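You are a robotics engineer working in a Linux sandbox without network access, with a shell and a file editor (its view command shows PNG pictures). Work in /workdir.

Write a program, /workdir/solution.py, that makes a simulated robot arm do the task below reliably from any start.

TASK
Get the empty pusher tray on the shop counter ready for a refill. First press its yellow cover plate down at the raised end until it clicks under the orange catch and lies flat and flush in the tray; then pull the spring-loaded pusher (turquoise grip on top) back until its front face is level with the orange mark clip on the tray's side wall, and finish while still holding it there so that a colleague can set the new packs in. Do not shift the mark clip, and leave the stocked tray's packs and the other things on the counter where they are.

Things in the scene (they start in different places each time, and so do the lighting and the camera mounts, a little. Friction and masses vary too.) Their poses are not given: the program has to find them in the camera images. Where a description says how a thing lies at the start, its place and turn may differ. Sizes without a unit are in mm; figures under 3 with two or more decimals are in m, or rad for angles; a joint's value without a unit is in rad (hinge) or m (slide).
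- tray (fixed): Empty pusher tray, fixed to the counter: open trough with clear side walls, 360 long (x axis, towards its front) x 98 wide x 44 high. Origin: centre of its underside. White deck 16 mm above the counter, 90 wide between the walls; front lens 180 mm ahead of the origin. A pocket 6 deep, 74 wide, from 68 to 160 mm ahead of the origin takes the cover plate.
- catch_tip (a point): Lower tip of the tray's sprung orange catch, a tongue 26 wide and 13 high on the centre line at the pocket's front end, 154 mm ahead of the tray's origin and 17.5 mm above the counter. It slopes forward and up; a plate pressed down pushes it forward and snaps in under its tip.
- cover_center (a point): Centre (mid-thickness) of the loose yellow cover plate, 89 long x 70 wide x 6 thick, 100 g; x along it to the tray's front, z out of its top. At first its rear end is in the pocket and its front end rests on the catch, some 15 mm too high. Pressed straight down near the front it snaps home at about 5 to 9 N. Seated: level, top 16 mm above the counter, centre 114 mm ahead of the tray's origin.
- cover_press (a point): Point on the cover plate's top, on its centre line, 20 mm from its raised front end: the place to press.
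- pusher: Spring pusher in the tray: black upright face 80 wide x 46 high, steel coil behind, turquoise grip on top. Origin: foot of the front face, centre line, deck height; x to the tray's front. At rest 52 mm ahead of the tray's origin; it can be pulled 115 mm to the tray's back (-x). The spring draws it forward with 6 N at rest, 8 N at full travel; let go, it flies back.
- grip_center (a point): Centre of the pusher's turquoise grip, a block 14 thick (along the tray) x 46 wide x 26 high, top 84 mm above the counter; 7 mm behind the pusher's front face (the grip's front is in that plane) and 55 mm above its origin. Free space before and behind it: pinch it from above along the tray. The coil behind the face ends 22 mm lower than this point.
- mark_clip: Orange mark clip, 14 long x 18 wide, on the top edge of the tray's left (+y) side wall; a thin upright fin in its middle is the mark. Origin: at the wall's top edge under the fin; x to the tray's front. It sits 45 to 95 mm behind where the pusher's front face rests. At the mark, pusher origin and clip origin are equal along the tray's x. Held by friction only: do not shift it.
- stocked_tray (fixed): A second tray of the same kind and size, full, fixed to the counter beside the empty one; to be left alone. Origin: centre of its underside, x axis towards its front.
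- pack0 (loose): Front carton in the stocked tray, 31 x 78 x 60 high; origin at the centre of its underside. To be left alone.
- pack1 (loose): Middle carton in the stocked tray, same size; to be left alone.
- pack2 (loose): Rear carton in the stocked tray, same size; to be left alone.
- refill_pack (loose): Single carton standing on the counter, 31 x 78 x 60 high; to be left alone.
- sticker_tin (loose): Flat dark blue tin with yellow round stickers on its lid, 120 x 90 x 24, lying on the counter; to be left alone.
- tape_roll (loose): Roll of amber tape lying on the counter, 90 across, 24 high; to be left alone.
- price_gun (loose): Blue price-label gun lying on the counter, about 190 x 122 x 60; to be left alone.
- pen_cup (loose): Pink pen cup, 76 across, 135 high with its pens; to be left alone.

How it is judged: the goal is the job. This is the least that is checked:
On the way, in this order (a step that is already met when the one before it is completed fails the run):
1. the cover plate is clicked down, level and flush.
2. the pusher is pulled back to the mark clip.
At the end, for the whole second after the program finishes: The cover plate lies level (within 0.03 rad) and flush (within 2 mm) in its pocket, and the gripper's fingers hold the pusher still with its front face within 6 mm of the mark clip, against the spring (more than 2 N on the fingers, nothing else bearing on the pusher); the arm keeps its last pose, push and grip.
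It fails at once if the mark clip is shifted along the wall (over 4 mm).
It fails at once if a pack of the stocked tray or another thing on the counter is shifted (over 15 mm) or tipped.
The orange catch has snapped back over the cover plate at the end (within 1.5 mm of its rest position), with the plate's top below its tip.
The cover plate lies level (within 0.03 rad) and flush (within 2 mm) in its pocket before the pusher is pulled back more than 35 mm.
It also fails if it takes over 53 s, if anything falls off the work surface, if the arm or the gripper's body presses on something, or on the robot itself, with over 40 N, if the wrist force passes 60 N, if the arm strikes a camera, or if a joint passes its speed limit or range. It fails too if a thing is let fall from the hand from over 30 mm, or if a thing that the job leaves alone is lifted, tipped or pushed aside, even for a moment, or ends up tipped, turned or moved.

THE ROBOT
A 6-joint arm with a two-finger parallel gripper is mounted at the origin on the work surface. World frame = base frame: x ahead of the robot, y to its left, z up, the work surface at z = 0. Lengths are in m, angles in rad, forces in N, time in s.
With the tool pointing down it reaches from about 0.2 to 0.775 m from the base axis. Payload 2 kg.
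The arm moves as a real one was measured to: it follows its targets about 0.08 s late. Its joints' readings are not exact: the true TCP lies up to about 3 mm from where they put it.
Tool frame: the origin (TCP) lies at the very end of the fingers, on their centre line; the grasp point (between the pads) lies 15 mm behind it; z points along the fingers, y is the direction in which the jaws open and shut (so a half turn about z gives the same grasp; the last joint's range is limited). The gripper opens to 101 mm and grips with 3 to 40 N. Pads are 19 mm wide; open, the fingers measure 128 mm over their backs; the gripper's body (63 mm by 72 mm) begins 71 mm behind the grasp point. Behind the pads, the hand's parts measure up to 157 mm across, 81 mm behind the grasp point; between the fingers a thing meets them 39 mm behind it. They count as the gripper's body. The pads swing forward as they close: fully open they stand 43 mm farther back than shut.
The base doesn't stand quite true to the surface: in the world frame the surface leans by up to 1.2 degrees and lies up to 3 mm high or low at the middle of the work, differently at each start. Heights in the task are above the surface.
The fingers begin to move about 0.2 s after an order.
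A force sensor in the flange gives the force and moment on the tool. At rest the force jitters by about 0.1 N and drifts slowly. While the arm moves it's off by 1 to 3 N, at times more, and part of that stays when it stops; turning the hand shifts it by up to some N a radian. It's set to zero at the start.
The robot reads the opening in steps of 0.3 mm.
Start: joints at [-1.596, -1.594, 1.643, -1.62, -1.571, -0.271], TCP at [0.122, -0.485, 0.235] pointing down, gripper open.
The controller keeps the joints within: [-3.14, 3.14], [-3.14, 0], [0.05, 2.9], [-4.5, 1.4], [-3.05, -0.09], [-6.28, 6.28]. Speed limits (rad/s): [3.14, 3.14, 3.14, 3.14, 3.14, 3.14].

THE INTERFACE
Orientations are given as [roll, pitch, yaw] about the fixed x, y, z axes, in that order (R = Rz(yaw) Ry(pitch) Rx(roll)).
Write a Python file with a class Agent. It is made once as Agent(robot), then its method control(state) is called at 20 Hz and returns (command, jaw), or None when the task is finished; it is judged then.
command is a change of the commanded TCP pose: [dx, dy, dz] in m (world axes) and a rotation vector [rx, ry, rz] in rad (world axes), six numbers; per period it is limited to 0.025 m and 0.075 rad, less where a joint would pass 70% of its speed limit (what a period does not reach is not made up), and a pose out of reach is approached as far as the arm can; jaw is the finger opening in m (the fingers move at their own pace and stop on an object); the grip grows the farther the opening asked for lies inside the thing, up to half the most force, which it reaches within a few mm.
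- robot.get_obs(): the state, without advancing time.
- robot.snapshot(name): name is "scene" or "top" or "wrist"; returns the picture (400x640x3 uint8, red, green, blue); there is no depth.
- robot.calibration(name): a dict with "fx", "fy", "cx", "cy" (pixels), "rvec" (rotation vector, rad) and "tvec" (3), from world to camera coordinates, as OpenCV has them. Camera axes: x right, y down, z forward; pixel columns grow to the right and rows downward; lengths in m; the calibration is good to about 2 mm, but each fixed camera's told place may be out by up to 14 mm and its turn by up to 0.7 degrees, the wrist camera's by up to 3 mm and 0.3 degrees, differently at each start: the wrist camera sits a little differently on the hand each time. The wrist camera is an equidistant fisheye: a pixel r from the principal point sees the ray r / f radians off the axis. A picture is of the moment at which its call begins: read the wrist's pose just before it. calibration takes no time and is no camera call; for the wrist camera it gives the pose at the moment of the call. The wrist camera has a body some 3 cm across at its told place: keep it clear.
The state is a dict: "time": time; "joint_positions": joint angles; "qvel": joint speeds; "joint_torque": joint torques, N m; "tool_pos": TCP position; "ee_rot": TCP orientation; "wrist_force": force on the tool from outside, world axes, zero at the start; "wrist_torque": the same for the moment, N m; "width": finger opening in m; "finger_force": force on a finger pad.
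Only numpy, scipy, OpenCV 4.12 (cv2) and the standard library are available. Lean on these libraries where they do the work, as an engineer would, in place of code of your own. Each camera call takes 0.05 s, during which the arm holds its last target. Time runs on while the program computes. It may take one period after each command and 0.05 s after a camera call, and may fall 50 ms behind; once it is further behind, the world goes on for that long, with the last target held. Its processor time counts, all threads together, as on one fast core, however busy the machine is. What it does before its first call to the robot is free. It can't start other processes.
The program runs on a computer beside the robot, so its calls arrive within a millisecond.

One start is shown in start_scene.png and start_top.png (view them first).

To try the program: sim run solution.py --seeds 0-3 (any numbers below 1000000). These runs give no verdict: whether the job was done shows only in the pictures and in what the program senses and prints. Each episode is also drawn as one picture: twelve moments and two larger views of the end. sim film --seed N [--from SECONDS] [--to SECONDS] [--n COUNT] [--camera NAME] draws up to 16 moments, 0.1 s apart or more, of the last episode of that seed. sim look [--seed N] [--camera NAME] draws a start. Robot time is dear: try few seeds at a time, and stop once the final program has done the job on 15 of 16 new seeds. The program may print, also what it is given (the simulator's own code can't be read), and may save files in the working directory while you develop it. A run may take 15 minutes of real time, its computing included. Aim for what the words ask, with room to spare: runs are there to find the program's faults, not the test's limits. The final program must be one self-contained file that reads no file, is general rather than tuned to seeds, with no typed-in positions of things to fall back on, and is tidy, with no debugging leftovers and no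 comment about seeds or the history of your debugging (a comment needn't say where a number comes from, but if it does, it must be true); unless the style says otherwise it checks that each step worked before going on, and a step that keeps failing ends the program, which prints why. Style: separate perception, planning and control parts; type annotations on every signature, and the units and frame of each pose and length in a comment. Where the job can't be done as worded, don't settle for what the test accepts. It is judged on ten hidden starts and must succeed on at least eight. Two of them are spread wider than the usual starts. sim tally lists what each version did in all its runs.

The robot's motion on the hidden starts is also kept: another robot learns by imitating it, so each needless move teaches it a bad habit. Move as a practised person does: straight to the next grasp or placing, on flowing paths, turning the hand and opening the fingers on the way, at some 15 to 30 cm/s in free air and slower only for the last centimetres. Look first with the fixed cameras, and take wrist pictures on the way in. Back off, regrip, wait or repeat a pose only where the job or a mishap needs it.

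View /workdir/start_scene.png

View /workdir/start_top.png

```bash
cd /workdir; ls -la; sim --help; sim run --help; sim look --help; sim film --help; nproc; python3 -c "import cv2,scipy;print(cv2.__version__,scipy.__version__)"
```

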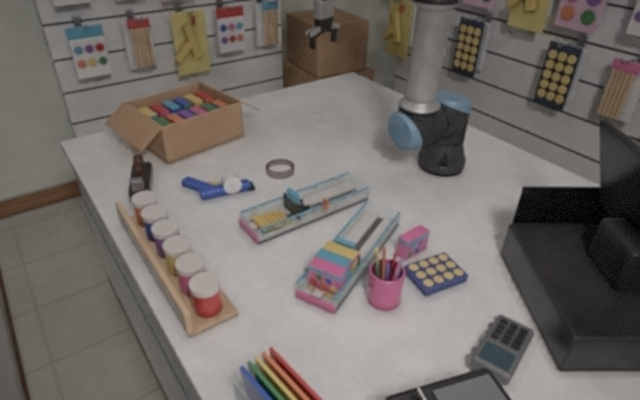

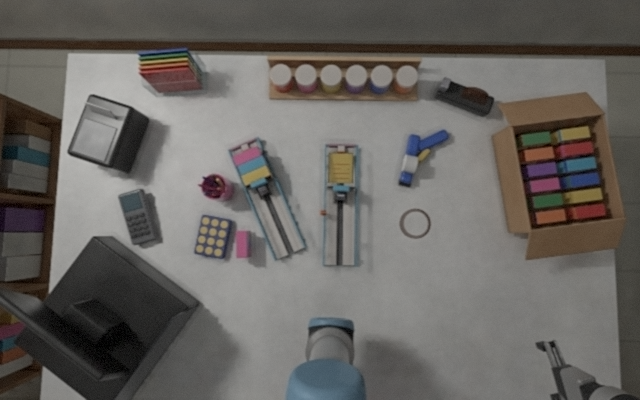

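```text
total 668
drwxr-xr-x  3 agent agent   4096 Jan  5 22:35 .
drwxr-xr-x 23 root  root    4096 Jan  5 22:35 ..
drwxr-xr-x  2 agent agent   4096 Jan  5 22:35 pics
-rw-r--r--  1 agent agent 336386 Jan  1  1970 start_scene.png
-rw-r--r--  1 agent agent 329215 Jan  1  1970 start_top.png
usage: sim [-h] {run,look,film,tally} ...

positional arguments:
  {run,look,film,tally}

options:
  -h, --help            show this help message and exit
usage: sim run [-h] [--seeds SEEDS] [--film] program

positional arguments:
  program

options:
  -h, --help     show this help message and exit
  --seeds SEEDS
  --film
usage: sim look [-h] [--seed SEED] [--camera CAMERA]

options:
  -h, --help       show this help message and exit
  --seed SEED
  --camera CAMERA
usage: sim film [-h] [--seed SEED] [--from START] [--to STOP] [--n N]
                [--camera CAMERA]

options:
  -h, --help       show this help message and exit
  --seed SEED
  --from START
  --to STOP
  --n N
  --camera CAMERA
4
4.12.0 1.16.1
```

```bash
cd /workdir; mkdir -p d; cat > grab.py <<'E'
import numpy as np, pickle, time, os
class Agent:
    def __init__(s, robot): s.r=robot
    def control(s, st):
        d={'st':st}
        for n in ('top','scene','wrist'):
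            d[n]=(s.r.calibration(n), s.r.snapshot(n))
        k=int(abs(d['top'][0]['tvec'][0])*1e9)%1000000
        pickle.dump(d,open(f'/workdir/d/s_{k}.pkl','wb'))
        print(k, st, [d[n][0] for n in ('top','scene','wrist')])
        return None
E
sim run grab.py --seeds 0-11 | cut -c1-2500 | head -60; ls d pics
```

```text
seed 0: ran (1.45 s)
  peaks (forces smoothed over 0.04 s; joint_speed as a share of its limit): {'wrist_N': 0.02, 'joint_speed': 0.0}
  printed:
    819116 {'time': 0.0, 'joint_positions': array([-1.5963  , -1.5939  ,  1.6434  , -1.6203  , -1.5708  , -0.271308]), 'qvel': array([ 3.95648232e-04, -5.89622198e-04, -2.10287034e-03,  8.22865537e-05,
           -1.78393058e-03,  1.09560246e-04]), 'joint_torque': array([-1.20689611e-01, -2.10820239e+01, -2.25290399e+01, -2.45953991e+00,
           -4.34349508e-03,  1.71705387e-02]), 'tool_pos': array([ 0.12167134, -0.48496333,  0.23499387]), 'ee_rot': array([ 3.14158813e+00, -2.55445470e-06, -1.32499200e+00]), 'wrist_force': array([0., 0., 0.]), 'wrist_torque': array([-8.06386705e-05, -1.13461186e-03,  6.86338511e-04]), 'finger_force': 0.0, 'width': 0.10082} [{'fx': 397.6967581833416, 'fy': 397.6967581833416, 'cx': 323.8011062236158, 'cy': 196.48904856160334, 'rvec': array([ 2.16155369, -2.19076823,  0.07722975]), 'tvec': array([0.01781912, 0.52872904, 1.17503259])}, {'fx': 474.96099519250834, 'fy': 474.96099519250834, 'cx': 315.82174322955166, 'cy': 198.74987794566692, 'rvec': array([ 0.75090874,  2.45948154, -1.23784407]), 'tvec': array([ 0.39446694, -0.11962881,  1.54003636])}, {'fx': 341.76915664934006, 'fy': 341.76915664934006, 'cx': 321.25612315281575, 'cy': 199.51064283930592, 'rvec': array([-0.37059072,  2.99905001,  0.6471429 ]), 'tvec': array([-0.00325182,  0.37292606,  0.61609633])}]
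seed 1: ran (1.45 s)
  peaks (forces smoothed over 0.04 s; joint_speed as a share of its limit): {'wrist_N': 0.02, 'joint_speed': 0.0}
  printed:
    235072 {'time': 0.0, 'joint_positions': array([-1.5963  , -1.5939  ,  1.6434  , -1.6203  , -1.5708  , -0.271296]), 'qvel': array([-1.72152711e-04,  8.67333422e-05, -4.44487288e-04, -4.74818084e-04,
            1.81504637e-03,  1.35972600e-03]), 'joint_torque': array([  0.43471566, -21.66538406, -22.47111602,  -2.43113528,
             0.07017404,   0.04004264]), 'tool_pos': array([ 0.12167134, -0.48496333,  0.23499387]), 'ee_rot': array([ 3.14158813e+00, -2.55450898e-06, -1.32500400e+00]), 'wrist_force': array([0., 0., 0.]), 'wrist_torque': array([0.0131508 , 0.00876669, 0.00495536]), 'finger_force': 0.0, 'width': 0.10082} [{'fx': 397.6967581833416, 'fy': 397.6967581833416, 'cx': 323.8011062236158, 'cy': 196.48904856160334, 'rvec': array([ 2.15873113, -2.20278548,  0.07491006]), 'tvec': array([0.04523507, 0.5148629 , 1.19212656])}, {'fx': 474.96099519250834, 'fy': 474.96099519250834, 'cx': 315.82174322955166, 'cy': 198.74987794566692, 'rvec': array([ 0.76023868,  2.42771763, -1.26441554]), 'tvec': array([ 0.39779306, -0.13831992,  1.5109201 ])}, {'fx': 341.76915664934006, 'fy': 341.76915664934006, 'cx': 321.25612315281575, 'cy': 199.51064283930592, 'rvec': array([-0.37059027,  2.99905009,  0.64714313]), 'tvec': array([-0.00324851,  0.37292594,  0.61609774])}]
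seed 2: ran (1.45 s)
  peaks (forces smoothed over 0.04 s; joint_speed as a share of its limit): {'wrist_N': 0.03, 'joint_speed': 0.0}
  printed:
    430852 {'time': 0.0, 'joint_positions': array([-1.5963  , -1.5939  ,  1.6434  , -1.6203  , -1.5708  , -0.271296]), 'qvel': array([ 4.51315066e-05, -3.88570112e-04,  6.24635075e-04,  1.72847621e-04,
            7.97791188e-04, -1.09950107e-03]), 'joint_torque': array([-2.48554297e-01, -2.10568598e+01, -2.25379800e+01, -2.46523237e+00,
           -7.04165714e-03, -3.09473238e-02]), 'tool_pos': array([ 0.12167134, -0.48496333,  0.23499387]), 'ee_rot': array([ 3.14158813e+00, -2.55450898e-06, -1.32500400e+00]), 'wrist_force': array([0., 0., 0.]), 'wrist_torque': array([-0.00020188,  0.00191052,  0.00144071]), 'finger_force': 0.0, 'width': 0.10082} [{'fx': 397.6967581833416, 'fy': 397.6967581833416, 'cx': 323.8011062236158, 'cy': 196.48904856160334, 'rvec': array([ 2.19308784, -2.16325206,  0.11183746]), 'tvec': array([0.00543085, 0.53309138, 1.19502615])}, {'fx': 474.96099519250834, 'fy': 474.96099519250834, 'cx': 315.82174322955166, 'cy': 198.74987794566692, 'rvec': array([ 0.78735007,  2.46200425, -1.26383717]), 'tvec': array([ 0.41408381, -0.15104358,  1.53709162])}, {'fx': 341.76915664934006, 'fy': 341.76915664934006, 'cx': 321.25612315281575, 'cy': 199.51064283930592, 'rvec': array([-0.3705908 ,  2.99904994,  0.64714304]), 'tvec': array([-0.00324651,  0.37292222,  0.61609913])}]
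seed 3: ran (1.45 s)
  peaks (forces smoothed over 0.04 s; joint_speed as a share of its limit): {'wrist_N': 0.03, 'joint_speed': 0.0}
  printed:
    323486 {'time': 0.0, 'joint_positions': array([-1.5963  , -1.5939  ,  1.6434  , -1.6203  , -1.5708  , -0.271296]), 'qvel': array([-0.00109777,  0.00064343,  0.00041124,  0.00069347, -0.00036241,
           -0.00108628]), 'joint_torque': array([-5.18454907e-01, -2.14413455e+01, -2.25240197e+01, -2.40344703e+00,
           -1.52167495e-02, -6.15883177e-03]), 'tool_pos': array([ 0.12167134, -0.48496333,  0.23499387]), 'ee_rot': array([ 3.14158813e+00, -2.55450898e-06, -1.32500400e+00]), 'wrist_force': array([0., 0., 0.]), 'wrist_torque': array([-0.01035289,  0.00162155,  0.00789227]), 'finger_force': 0.0, 'width': 0.10082} [{'fx': 397.6967581833416, 'fy': 397.6967581833416, 'cx': 323.8011062236158, 'cy': 196.48904856160334, 'rvec': array([ 2.20315561, -2.15203264,  0.07114672]), 'tvec': array([0.01932349, 0.50414129, 1.20022472])}, {'fx': 474.96099519250834, 'fy': 474.96099519250834, 'cx': 315.82174322955166, 'cy': 198.74987794566692, 'rvec': array([ 0.79011533,  2.47054038, -1.26993987]), 'tvec': array([ 0.42312831, -0.14658331,  1.5245522 ])}, {'fx': 341.76915664934006, 'fy': 341.76915664934006, 'cx': 321.25612315281575, 'cy': 199.51064283930592, 'rvec': array([-0.37059026,  2.99905011,  0.64714331]), 'tvec': array([-0.0032502 ,  0.3729255 ,  0.61609701])}]
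seed 4: ran (1.45 s)
  peaks (forces smoothed over 0.04 s; joint_speed as a share of its limit): {'wrist_N': 0.03, 'joint_speed': 0.0}
  printed:
    384030 {'time': 0.0, 'joint_positions': array([-1.5963  , -1.5939  ,  1.6434  , -1.6203  , -1.5708  , -0.271296]), 'qvel': array([ 1.78141123e-04,  4.82696479e-04, -1.63645868e-05, -1.59100067e-03,
           -1.77961502e-04,  6.50501597e-04]), 'joint_torque': array([ 3.51319834e-01, -2.18340367e+01, -2.24993858e+01, -2.41772116e+00,
           -2.00096942e-02, -2.35110143e-02]), 'tool_pos': array([ 0.12167134, -0.48496333,  0.23499387]), 'ee_rot': array([ 3.14158813e+00, -2.55450898e-06, -1.32500400e+00]), 'wrist_force': array([0., 0., 0.]), 'wrist_torque': array([ 0.00183652, -0.00343491,  0.01607368]), 'finger_force': 0.0, 'width': 0.10082} [{'fx': 397.6967581833416, 'fy': 397.6967581833416, 'cx': 323.8011062236158, 'cy': 196.48904856160334, 'rvec': array([ 2.17989868, -2.166764  ,  0.07525575]), 'tvec': array([0.03038403, 0.5220567 , 1.1907627 ])}, {'fx': 474.96099519250834, 'fy': 474.96099519250834, 'cx': 315.82174322955166, 'cy': 198.74987794566692, 'rvec': array([ 0.7783302 ,  2.41390176, -1.29161963]), 'tvec': array([ 0.37832472, -0.11098748,  1.56375675])}, {'fx': 341.76915664934006, 'fy': 341.76915664934006, 'cx': 321.25612315281575, 'cy': 199.51064283930592, 'rvec': array([-0.37059034,  2.99905014,  0.64714307]), 'tvec': array([-0.00324767,  0.37292686,  0.6160979 ])}]
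seed 5: ran (1.45 s)
  peaks (forces smoothed over 0.04 s; joint_speed as a share of its limit): {'wrist_N': 0.04, 'joint_speed': 0.0}
  printed:
    574650 {'time': 0.0, 'joint_positions': array([-1.5963  , -1.5939  ,  1.6434  , -1.6203  , -1.5708  , -0.271308]), 'qvel': array([ 3.24622984e-04,  1.48246075e-03, -6.76846585e-04, -1.41283714e-03,
            8.21450207e-05,  2.84875507e-04]), 'joint_torque': array([-2.18552459e-01, -2.10331509e+01, -2.25990050e+01, -2.43407909e+00,
           -5.02326277e-02,  2.00769456e-02]), 'tool_pos': array([ 0.12167134, -0.48496333,  0.23499387]), 'ee_rot': array([ 3.14158813e+00, -2.55445470e-06, -1.32499200e+00]), 'wrist_force': array([0., 0., 0.]), 'wrist_torque': array([-0.01546917, -0.00544068, -0.00131974]), 'finger_force': 0.0, 'width': 0.10082} [{'fx': 397.6967581833416, 'fy': 397.6967581833416, 'cx': 323.8011062236158, 'cy': 196.48904856160334, 'rvec': array([ 2.15909879, -2.20613389,  0.08529327]), 'tvec': array([0.02457465, 0.51166078, 1.17912386])}, {'fx': 474.96099519250834, 'fy': 474.96099519250834, 'cx': 315.82174322955166, 'cy': 198.74987794566692, 'rvec': array([ 0.70476817,  2.46329376, -1.2591053 ]), 'tvec': array([ 0.44100622, -0.09512454,  1.52144879])}, {'fx': 341.76915664934006, 'fy': 341.76915664934006, 'cx': 321.25612315281575, 'cy': 199.51064283930592, 'rvec': array([-0.37059092,  2.99905   ,  0.64714318]), 'tvec': array([-0.00324865,  0.37292227,  0.61609819])}]
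seed 6: ran (1.45 s)
  peaks (forces smoothed over 0.04 s; joint_speed as a share of its limit): {'wrist_N': 0.03, 'joint_speed': 0.0}
  printed:
    540722 {'time': 0.0, 'joint_positions': array([-1.5963  , -1.5939  ,  1.6434  , -1.6203  , -1.5708  , -0.271296]), 'qvel': array([-0.00098961,  0.00124504,  0.00089288, -0.00105077,  0.00054044,
            0.00044013]), 'joint_torque': array([ 2.84339311e-01, -2.15476407e+01, -2.25106820e+01, -2.38937324e+00,
            6.40511325e-02,  1.93032842e-02]), 'tool_pos': array([ 0.12167134, -0.48496333,  0.23499387]), 'ee_rot': array([ 3.14158813e+00, -2.55450898e-06, -1.32500400e+00]), 'wrist_force': array([0., 0., 0.]), 'wrist_torque': array([ 0.00191333, -0.01035221,  0.00713823]), 'finger_force': 0.0, 'width': 0.10082} [{'fx': 397.6967581833416, 'fy': 397.6967581833416, 'cx': 323.8011062236158, 'cy': 196.48904856160334, 'rvec': array([ 2.21317956, -2.17804099,  0.0614771 ]), 'tvec': array([-0.00254072,  0.52541292,  1.20078644])}, {'fx': 474.96099519250834, 'fy': 474.96099519250834, 'cx': 315.82174322955166, 'cy': 198.74987794566692, 'rvec': array([ 0.7530662 ,  2.4516586 , -1.25954265]), 'tvec': array([ 0.40976386, -0.12730676,  1.53760378])}, {'fx': 341.76915664934006, 'fy': 341.76915664934006, 'cx': 321.25612315281575, 'cy': 199.51064283930592, 'rvec': array([-0.37059075,  2.99905002,  0.64714326]), 'tvec': array([-0.0032491 ,  0.37292621,  0.61609742])}]
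seed 7: ran (1.45 s)
  peaks (forces smoothed over 0.04 s; joint_speed as a share of its limit): {'wrist_N': 0.04, 'joint_speed': 0.0}
  printed:
    975444 {'time': 0.0, 'joint_positions': array([-1.5963  , -1.5939  ,  1.6434  , -1.6203  , -1.5708  , -0.271308]), 'qvel': array([-0.00063934,  0.00024565,  0.00133332, -0.000858  ,  0.00210912,
           -0.00135505]), 'joint_torque': array([ -0.42292306, -20.94040291, -22.58107868,  -2.37109535,
            -0.04997721,  -0.05978487]), 'tool_pos': array([ 0.12167134, -0.48496333,  0.23499387]), 'ee_rot': array([ 3.14158813e+00, -2.55445470e-06, -1.32499200e+00]), 'wrist_force': array([0., 0., 0.]), 'wrist_torque': array([ 0.0121993 , -0.00425216, -0.01126366]), 'finger_force': 0.0, 'width': 0.10082} [{'fx': 397.6967581833416, 'fy': 397.6967581833416, 'cx': 323.8011062236158, 'cy': 196.48904856160334, 'rvec': array([ 2.18402807, -2.11505812,  0.08483217]), 'tvec': array([0.01697544, 0.51996869, 1.16158055])}, {'fx': 474.96099519250834, 'fy': 474.96099519250834, 'cx': 315.82174322955166, 'cy': 198.74987794566692, 'rvec': array([ 0.7857129 ,  2.45589684, -1.27412115]), 'tvec': array([ 0.40574445, -0.12943411,  1.49911346])}, {'fx': 341.76915664934006, 'fy': 341.76915664934006, 'cx': 321.25612315281575, 'cy': 199.51064283930592, 'rvec': array([-0.37059055,  2.99905009,  0.64714299]), 'tvec': array([-0.00324549,  0.37292845,  0.61609871])}]
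seed 8: ran (1.45 s)
  peaks (forces smoothed over 0.04 s; joint_speed as a share of its limit): {'wrist_N': 0.03, 'joint_speed': 0.0}
  printed:
    893284 {'time': 0.0, 'joint_positions': array([-1.5963  , -1.5939  ,  1.6434  , -1.6203  , -1.5708  , -0.271296]), 'qvel': array([-8.45512777e-04,  3.12729777e-04, -2.15919122e-05,  1.95664981e-04,
           -2.32796244e-04,  4.69339990e-04]), 'joint_torque': array([ 2.10544022e-01, -2.17919600e+01, -2.25697137e+01, -2.34134065e+00,
           -3.34055859e-02, -1.50923719e-02]), 'tool_pos': array([ 0.12167134, -0.48496333,  0.23499387]), 'ee_rot': array([ 3.14158813e+00, -2.55450898e-06, -1.32500400e+00]), 'wrist_force': array([0., 0., 0.]), 'wrist_torque': array([-0.01159693,  0.0040615 ,  0.00246268]), 'finger_force': 0.0, 'width': 0.10082} [{'fx': 397.6967581833416, 'fy': 397.6967581833416, 'cx': 323.8011062236158, 'cy': 196.48904856160334, 'rvec': array([ 2.22868849, -2.18155333,  0.09555713]), 'tvec': array([-0.01289328,  0.52114244,  1.20043887])}, {'fx': 474.96099519250834, 'fy': 474.96099519250834, 'cx': 315.82174322955166, 'cy': 198.74987794566692, 'rvec': array([ 0.79971678,  2.393597  , -1.33012526]), 'tvec': array([ 0.4074007 , -0.10395314,  1.54506031])}, {'fx': 341.76915664934006, 'fy': 341.76915664934006, 'cx': 321.25612315281575, 'cy': 199.51064283930592, 'rvec': array([-0.3705904 ,  2.99905004,  0.64714335]), 'tvec': array([-0.00324624,  0.37292298,  0.61609913])}]
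seed 9: ran (1.45 s)
  peaks (forces smoothed over 0.04 s; joint_speed as a share of its limit): {'wrist_N': 0.03, 'joint_speed': 0.0}
  printed:
    663053 {'time': 0.0, 'joint_positions': array([-1.5963  , -1.5939  ,  1.6434  , -1.6203  , -1.5708  , -0.271296]), 'qvel': array([-9.92872571e-04, -6.01528658e-04,  1.39407650e-04, -7.18374801e-04,
           -3.10809502e-05, -7.92573679e-04]), 'joint_torque': array([ 4.17069407e-01, -2.19626912e+01, -2.24765445e+01, -2.44975662e+00,
           -2.10136291e-02,  5.62932318e-02]), 'tool_pos': array([ 0.12167134, -0.48496333,  0.23499387]), 'ee_rot': array([ 3.14158813e+00, -2.55450898e-06, -1.32500400e+00]), 'wrist_force': array([0., 0., 0.]), 'wrist_torque': array([ 0.00250799, -0.00621488, -0.00588056]), 'finger_force': 0.0, 'width': 0.10082} [{'fx': 397.6967581833416, 'fy': 397.6967581833416, 'cx': 323.8011062236158, 'cy': 196.48904856160334, 'rvec': array([ 2.15352042, -2.2185604 ,  0.10046963]), 'tvec': array([0.03766305, 0.53769104, 1.19595075])}, {'fx': 474.96099519250834, 'fy': 474.96099519250834, 'cx': 315.82174322955166, 'cy': 198.74987794566692, 'rvec': array([ 0.73497375,  2.43365241, -1.30024197]), 'tvec': array([ 0.41338741, -0.11339691,  1.52979028])}, {'fx': 341.76915664934006, 'fy': 341.76915664934006, 'cx': 321.25612315281575, 'cy': 199.51064283930592, 'rvec': array([-0.37059048,  2.99904999,  0.64714331]), 'tvec': array([-0.00324687,  0.37291999,  0.61609933])}]
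d:
s_197199.pkl
s_235072.pkl
s_323486.pkl
s_384030.pkl
s_430852.pkl
s_540722.pkl
s_563710.pkl
s_574650.pkl
s_663053.pkl
s_819116.pkl
s_893284.pkl
s_975444.pkl

pics:
```

```bash
cd /workdir; i=0; for f in $(ls -tr d/s_*); do mv $f d/start$i.pkl; echo $i $f; i=$((i+1)); done
cat > m.py <<'E'
import pickle,cv2,numpy as np
from scipy.spatial.transform import Rotation as R
D=[pickle.load(open(f'd/start{i}.pkl','rb')) for i in range(12)]
t=[cv2.resize(d['top'][1][70:330,160:500],None,fx=1.4,fy=1.4,interpolation=cv2.INTER_CUBIC) for d in D]
cv2.imwrite('pics/tops.png',np.vstack([np.hstack(t[i:i+4]) for i in (0,4,8)])[...,::-1])
d=D[0]
a=cv2.resize(d['top'][1][110:290,240:400],None,fx=5,fy=5,interpolation=cv2.INTER_CUBIC)
b=cv2.resize(d['scene'][1][130:310,220:420],None,fx=5,fy=5,interpolation=cv2.INTER_CUBIC)
cv2.imwrite('pics/z.png',np.hstack([a,b])[...,::-1])
cv2.imwrite('pics/w.png',d['wrist'][1][...,::-1])
for d in D[:3]:
  Rt=R.from_euler('xyz',d['st']['ee_rot']).as_matrix()
  for n in ('top','scene','wrist'):
    c=d[n][0];Rc=R.from_rotvec(c['rvec']).as_matrix();p=-Rc.T@c['tvec'];print(n,p)
  print(Rt.T@(p-d['st']['tool_pos']));print(Rt.T@Rc.T)
E
python3 m.py
```

View /workdir/pics/tops.png

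View /workdir/pics/z.png

View /workdir/pics/w.png

```text
0 d/s_430852.pkl
1 d/s_323486.pkl
2 d/s_235072.pkl
3 d/s_819116.pkl
4 d/s_574650.pkl
5 d/s_975444.pkl
6 d/s_540722.pkl
7 d/s_384030.pkl
8 d/s_893284.pkl
9 d/s_197199.pkl
10 d/s_663053.pkl
11 d/s_563710.pkl
top [0.41949061 0.02354048 1.23926466]
scene [1.0976512  0.85896537 0.78375413]
wrist [ 0.141123   -0.57676712  0.40753361]
[ 0.09377813  0.00347189 -0.17253949]
[[-1.00325418e-05 -9.11043744e-01 -4.12309710e-01]
 [ 9.99999868e-01  2.02976253e-04 -4.72830936e-04]
 [ 5.14458746e-04 -4.12309660e-01  9.11043621e-01]]
top [0.41139162 0.01731892 1.23512274]
scene [1.08674693 0.85163047 0.78644152]
wrist [ 0.14111969 -0.57677019  0.40753024]
[ 0.0937803   0.00347585 -0.17253612]
[[-1.04223284e-05 -9.11043689e-01 -4.12309832e-01]
 [ 9.99999868e-01  2.02661764e-04 -4.73081243e-04]
 [ 5.14557119e-04 -4.12309782e-01  9.11043566e-01]]
top [0.42572696 0.02895684 1.22727902]
scene [1.10216704 0.83888141 0.73604149]
wrist [ 0.14112153 -0.57677041  0.40753079]
[ 0.09378096  0.00347412 -0.17253667]
[[-1.04024067e-05 -9.11043730e-01 -4.12309741e-01]
 [ 9.99999868e-01  2.02649708e-04 -4.73006412e-04]
 [ 5.14483974e-04 -4.12309692e-01  9.11043607e-01]]
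```

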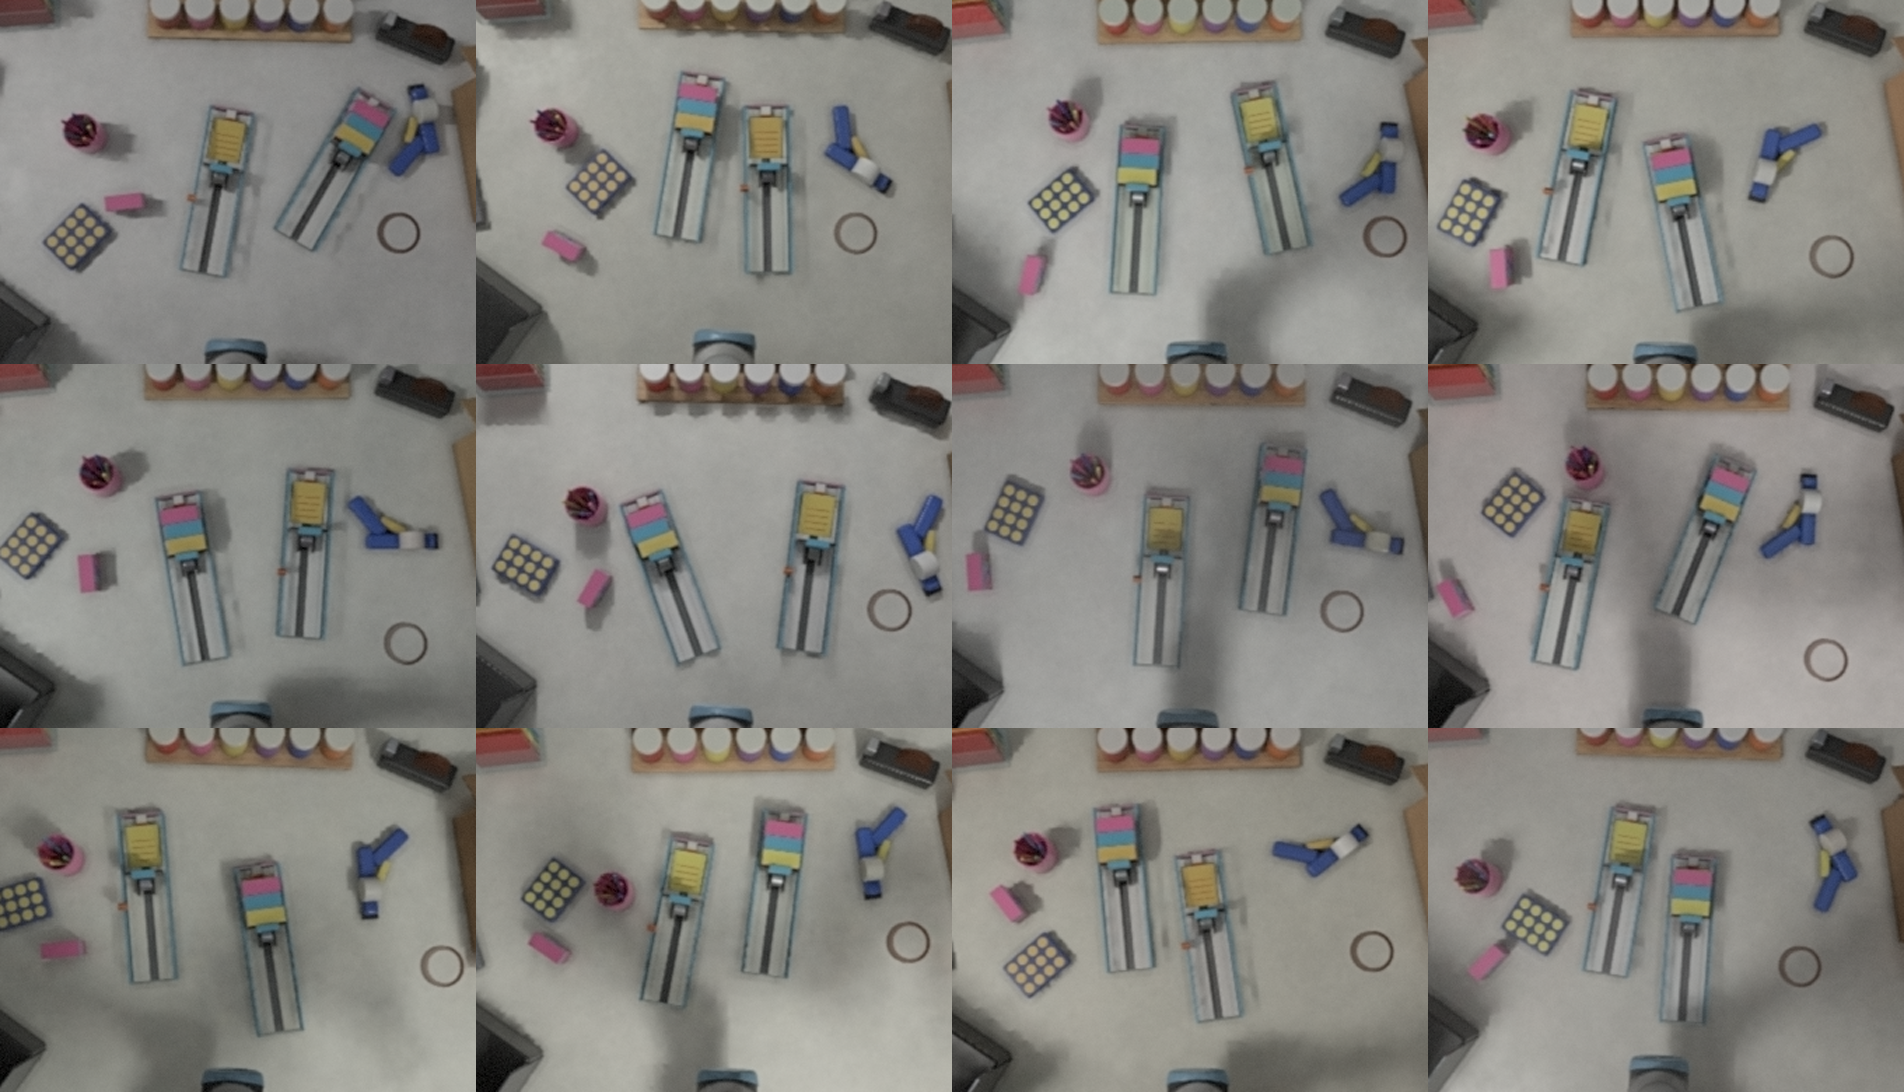

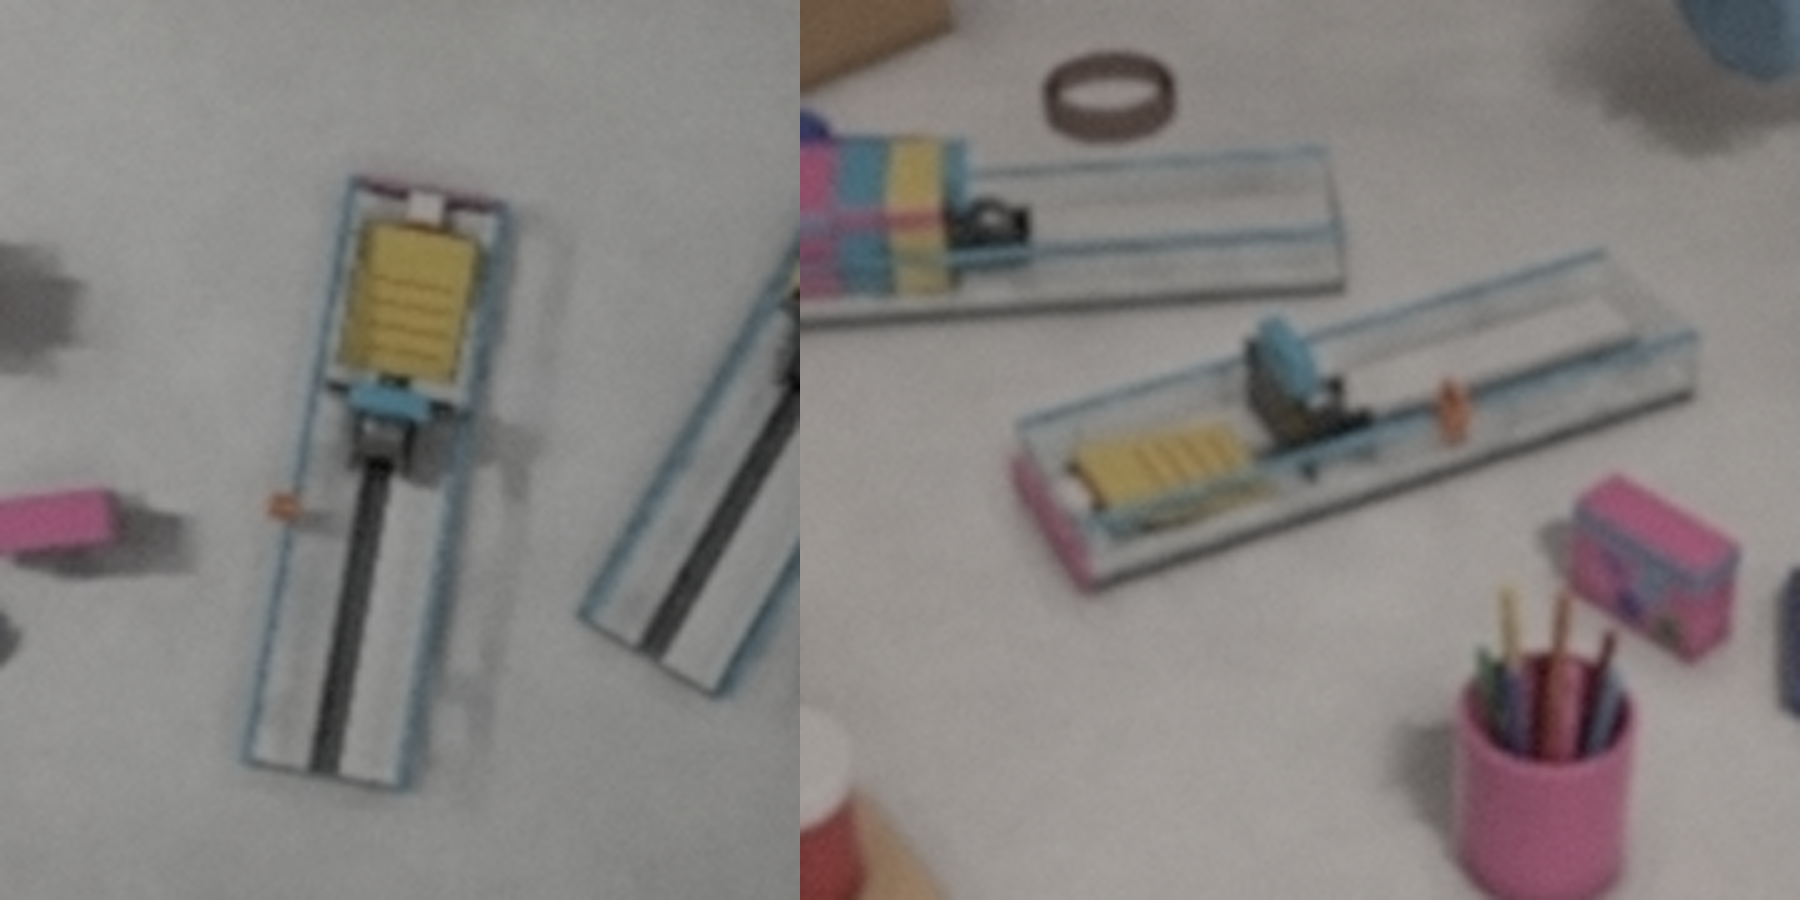

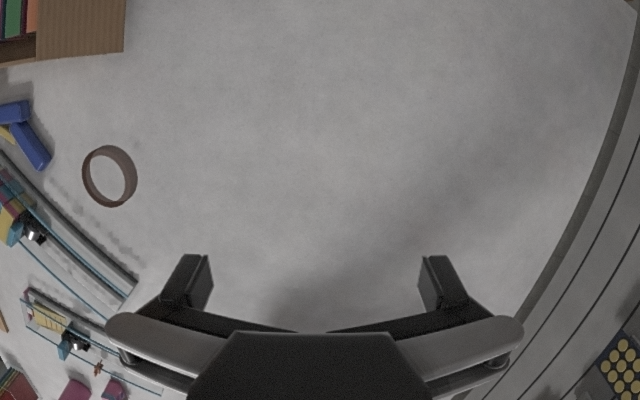

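```bash
cd /workdir; cat > probe.py <<'E'
import numpy as np, pickle, cv2
from scipy.spatial.transform import Rotation as R
def back(c,uv,z):
    Rc=R.from_rotvec(c['rvec']).as_matrix();o=-Rc.T@c['tvec']
    d=Rc.T@np.array([(uv[0]-c['cx'])/c['fx'],(uv[1]-c['cy'])/c['fy'],1]);return o+d*(z-o[2])/d[2]
def coarse(c,im):
    h=cv2.cvtColor(cv2.GaussianBlur(im,(3,3),0),cv2.COLOR_RGB2HSV)
    y=cv2.inRange(h,(15,90,60),(36,255,255));t=cv2.inRange(h,(85,90,60),(104,255,255))
    _,_,s,ce=cv2.connectedComponentsWithStats(y);_,_,s2,ce2=cv2.connectedComponentsWithStats(t)
    for a,p in zip(s[1:],ce[1:]):
        if 450<a[4]<900:
            P=back(c,p,.024)
            for b,q in zip(s2[1:],ce2[1:]):
                Q=back(c,q,.08)
                if b[4]>45 and abs(np.linalg.norm((P-Q)[:2])-.068)<.012: return P,np.arctan2(*(P-Q)[1::-1])
class Agent:
    def __init__(s, robot): s.r=robot; s.g=s.run()
    def control(s, st):
        s.st=st; return next(s.g,None)
    def run(s):
        r=s.r; top=(r.calibration('top'),r.snapshot('top')); P,th=coarse(*top); print(P,th)
        e=np.array([np.cos(th),np.sin(th),0]);n=np.array([-e[1],e[0],0]);O=P-.113*e;O[2]=0
        p=s.st['tool_pos'].copy();yaw=s.st['ee_rot'][2];out=[]
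        for x,y,z,j in [(.08,-.12,.17,0),(.12,-.04,.13,0),(.13,0,.08,0),(.11,0,.12,.036),(.045,0,.115,.036)]:
            T=O+x*e+y*n+[0,0,z];N=int(np.linalg.norm(T-p)/.01)+6;w=np.sin(np.pi*(np.arange(N)+.5)/N);w/=w.sum()
            for k in w: yield np.r_[(T-p)*k,0,0,(th-np.pi/2-yaw)*k],j
            p=T;yaw=th-np.pi/2
            for k in range(4): yield np.zeros(6),j
            out.append((r.calibration('wrist'),r.snapshot('wrist'),s.st))
        pickle.dump((top,O,th,out),open('/workdir/d/p_%d.pkl'%(int(abs(top[0]['tvec'][0])*1e9)%1000000),'wb'))
E
sim run probe.py --seeds 0-2; cat > m.py <<'E'
import pickle,cv2,numpy as np,glob
D=[pickle.load(open(f,'rb')) for f in sorted(glob.glob('d/p_*'))]
cv2.imwrite('pics/w.png',np.hstack([np.vstack([d[3][k][1] for k in (0,1,2,4)]) for d in D])[...,::-1])
cv2.imwrite('pics/z.png',np.vstack([cv2.resize(D[0][3][k][1][40:260,a:a+480],None,fx=3.6,fy=3.6,interpolation=cv2.INTER_CUBIC) for k,a in ((2,160),(4,100))])[...,::-1])
E
python3 m.py
```

View /workdir/pics/w.png

View /workdir/pics/z.png

```text
seed 0: stopped at 0.05 s: the program stopped with an error, or used up its computing time (0.05 s)
  peaks (forces smoothed over 0.04 s; joint_speed as a share of its limit): {'wrist_N': 0.0, 'joint_speed': 0.0}
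  printed:
    Traceback (most recent call last):
      File "/workdir/probe.py", line 19, in control
        s.st=st; return next(s.g,None)
                        ~~~~^^^^^^^^^^
      File "/workdir/probe.py", line 21, in run
        r=s.r; top=(r.calibration('top'),r.snapshot('top')); P,th=coarse(*top); print(P,th)
                                                             ^^^^
    TypeError: cannot unpack non-iterable NoneType object
seed 1: stopped at 0.05 s: the program stopped with an error, or used up its computing time (0.05 s)
  peaks (forces smoothed over 0.04 s; joint_speed as a share of its limit): {'wrist_N': 0.01, 'joint_speed': 0.0}
  printed:
    Traceback (most recent call last):
      File "/workdir/probe.py", line 19, in control
        s.st=st; return next(s.g,None)
                        ~~~~^^^^^^^^^^
      File "/workdir/probe.py", line 21, in run
        r=s.r; top=(r.calibration('top'),r.snapshot('top')); P,th=coarse(*top); print(P,th)
                                                             ^^^^
    TypeError: cannot unpack non-iterable NoneType object
seed 2: stopped at 0.05 s: the program stopped with an error, or used up its computing time (0.05 s)
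  peaks (forces smoothed over 0.04 s; joint_speed as a share of its limit): {'wrist_N': 0.01, 'joint_speed': 0.0}
  printed:
    Traceback (most recent call last):
      File "/workdir/probe.py", line 19, in control
        s.st=st; return next(s.g,None)
                        ~~~~^^^^^^^^^^
      File "/workdir/probe.py", line 21, in run
        r=s.r; top=(r.calibration('top'),r.snapshot('top')); P,th=coarse(*top); print(P,th)
                                                             ^^^^
    TypeError: cannot unpack non-iterable NoneType object
3 run
Traceback (most recent call last):
  File "/workdir/m.py", line 3, in <module>
    cv2.imwrite('pics/w.png',np.hstack([np.vstack([d[3][k][1] for k in (0,1,2,4)]) for d in D])[...,::-1])
                             ~~~~~~~~~^^^^^^^^^^^^^^^^^^^^^^^^^^^^^^^^^^^^^^^^^^^^^^^^^^^^^^^^^
ValueError: need at least one array to concatenate
```

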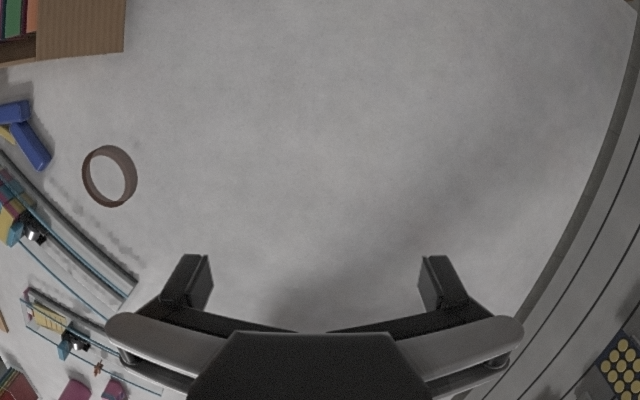

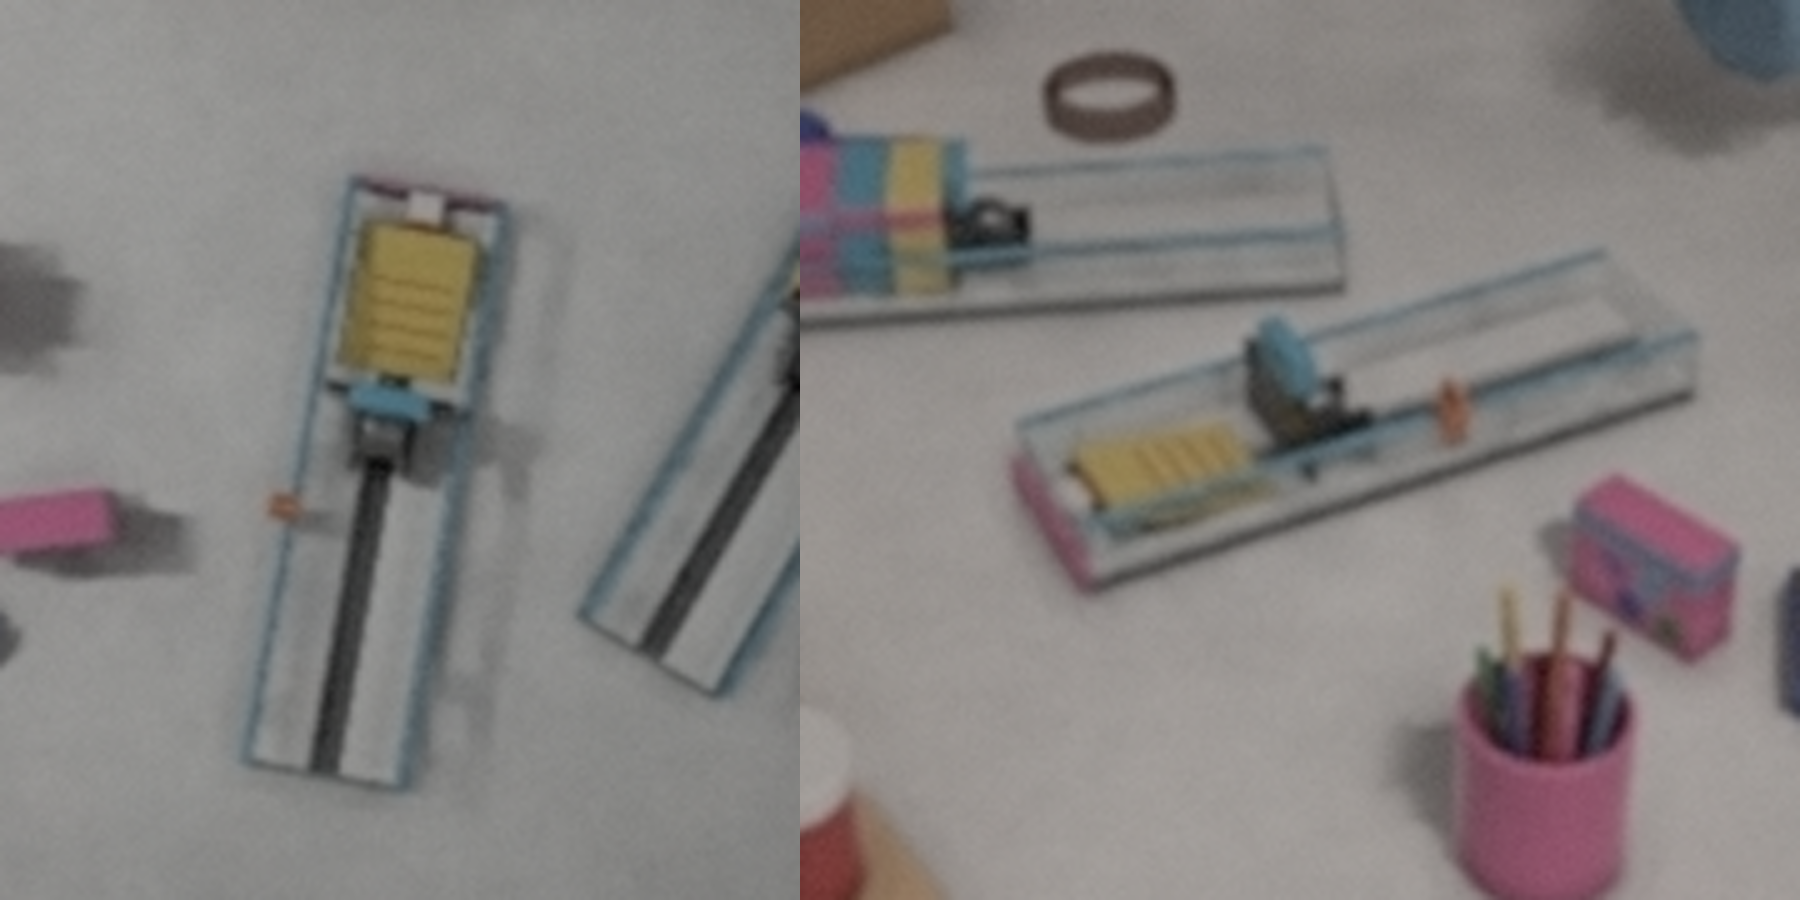

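```bash
cd /workdir; cat > t.py <<'E'
from probe import *
for i in range(12):
    c,im=pickle.load(open(f'd/start{i}.pkl','rb'))['top']
    h=cv2.cvtColor(cv2.GaussianBlur(im,(3,3),0),cv2.COLOR_RGB2HSV)
    y=cv2.inRange(h,(15,90,60),(36,255,255));t=cv2.inRange(h,(85,90,60),(104,255,255))
    _,l,s,ce=cv2.connectedComponentsWithStats(y);_,l2,s2,ce2=cv2.connectedComponentsWithStats(t)
    for k in range(1,len(s)):
        if s[k,4]>200:
            P=back(c,ce[k],.024)
            for j in range(1,len(s2)):
                Q=back(c,ce2[j],.08);d=np.linalg.norm((P-Q)[:2])
                if s2[j,4]>25 and d<.1: print(i,s[k,4],s2[j,4],round(d,3),P.round(3),np.median(im[l==k],0),np.median(im[l2==j],0))
E
python3 t.py
```

```text
0 6907 323 0.04 [ 0.613 -0.67   0.024] [90. 72. 55.] [ 54.  92. 107.]
0 590 30 0.071 [0.617 0.021 0.024] [135. 119.  72.] [ 77.  111.  124.5]
0 439 323 0.094 [ 0.556 -0.746  0.024] [122. 108.  61.] [ 54.  92. 107.]
1 582 39 0.074 [ 0.596 -0.099  0.024] [151. 131.  82.] [ 84. 117. 129.]
2 242 94 0.02 [0.928 0.537 0.024] [126.  110.5  65. ] [29.5 54.  63. ]
2 297 131 0.077 [0.148 0.973 0.024] [104.  92.  53.] [50. 78. 88.]
3 283 87 0.019 [0.96  0.525 0.024] [135. 114.  68.] [35. 59. 68.]
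3 690 336 0.097 [ 0.55  -0.756  0.024] [122. 110.  70.] [ 67.  111.  127.5]
4 255 86 0.016 [0.947 0.519 0.024] [114.  98.  57.] [27. 52. 61.]
4 8136 293 0.028 [ 0.596 -0.673  0.024] [99. 82. 60.] [ 55.  93. 107.]
4 590 32 0.069 [ 0.594 -0.157  0.024] [136. 120.  72.] [ 76. 110. 122.]
5 6341 346 0.093 [ 0.54  -0.687  0.024] [83. 68. 50.] [ 65. 109. 126.]
5 6341 57 0.088 [ 0.54  -0.687  0.024] [83. 68. 50.] [47. 73. 89.]
5 318 385 0.1 [0.717 0.93  0.024] [68. 56. 40.] [46. 74. 85.]
5 588 43 0.073 [ 0.587 -0.203  0.024] [147. 133.  80.] [ 83. 119. 134.]
6 373 254 0.099 [ 0.547 -0.768  0.024] [100.  90.  53.] [53. 84. 96.]
7 221 453 0.097 [0.722 0.932 0.024] [64. 51. 38.] [44. 73. 82.]
7 438 166 0.083 [0.164 0.963 0.024] [84. 69. 47.] [50. 80. 91.]
8 605 29 0.071 [0.649 0.188 0.024] [141. 130.  76.] [ 80. 117. 130.]
8 468 246 0.096 [ 0.543 -0.765  0.024] [156. 146.  85.] [ 75. 122. 138.]
9 250 94 0.018 [0.921 0.518 0.024] [123.5 109.5  65.5] [27. 55. 66.]
9 240 264 0.099 [0.707 0.934 0.024] [70. 54. 39.] [38. 59. 65.]
9 518 185 0.083 [0.147 0.959 0.024] [95.5 79.  53. ] [49. 78. 89.]
10 245 83 0.019 [0.956 0.521 0.024] [127. 105.  62.] [31. 52. 61.]
10 6888 276 0.049 [ 0.619 -0.653  0.024] [112.  90.  67.] [ 66.  108.5 123. ]
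```

```bash
cd /workdir; sed -i 's/(85,90,60)/(80,72,85)/; s/b\[4\]>45/b[4]>35 and abs(P[1])<.4/' probe.py; python3 -c "
from probe import *
for i in range(12): print(coarse(*pickle.load(open(f'd/start{i}.pkl','rb'))['top']))"
```

```text
(array([0.61680832, 0.0207475 , 0.024     ]), np.float64(-0.15697235947213034))
(array([ 0.59621362, -0.09922459,  0.024     ]), np.float64(0.017812036620332834))
(array([ 0.64055925, -0.13669156,  0.024     ]), np.float64(0.17631034674663096))
(array([0.64279337, 0.15985953, 0.024     ]), np.float64(-0.15513670324326262))
(array([ 0.59446521, -0.15699771,  0.024     ]), np.float64(-0.07258891158961762))
(array([ 0.58652078, -0.20278215,  0.024     ]), np.float64(-0.1032154890380376))
None
(array([0.54295228, 0.19899211, 0.024     ]), np.float64(-0.1600324241898372))
(array([0.64920576, 0.18849075, 0.024     ]), np.float64(0.09913294856140813))
(array([0.58743619, 0.07273138, 0.024     ]), np.float64(-0.18155097200021691))
(array([ 0.58391513, -0.01989024,  0.024     ]), np.float64(0.09877680585918594))
(array([0.63944448, 0.07762615, 0.024     ]), np.float64(-0.11694662748668369))
```

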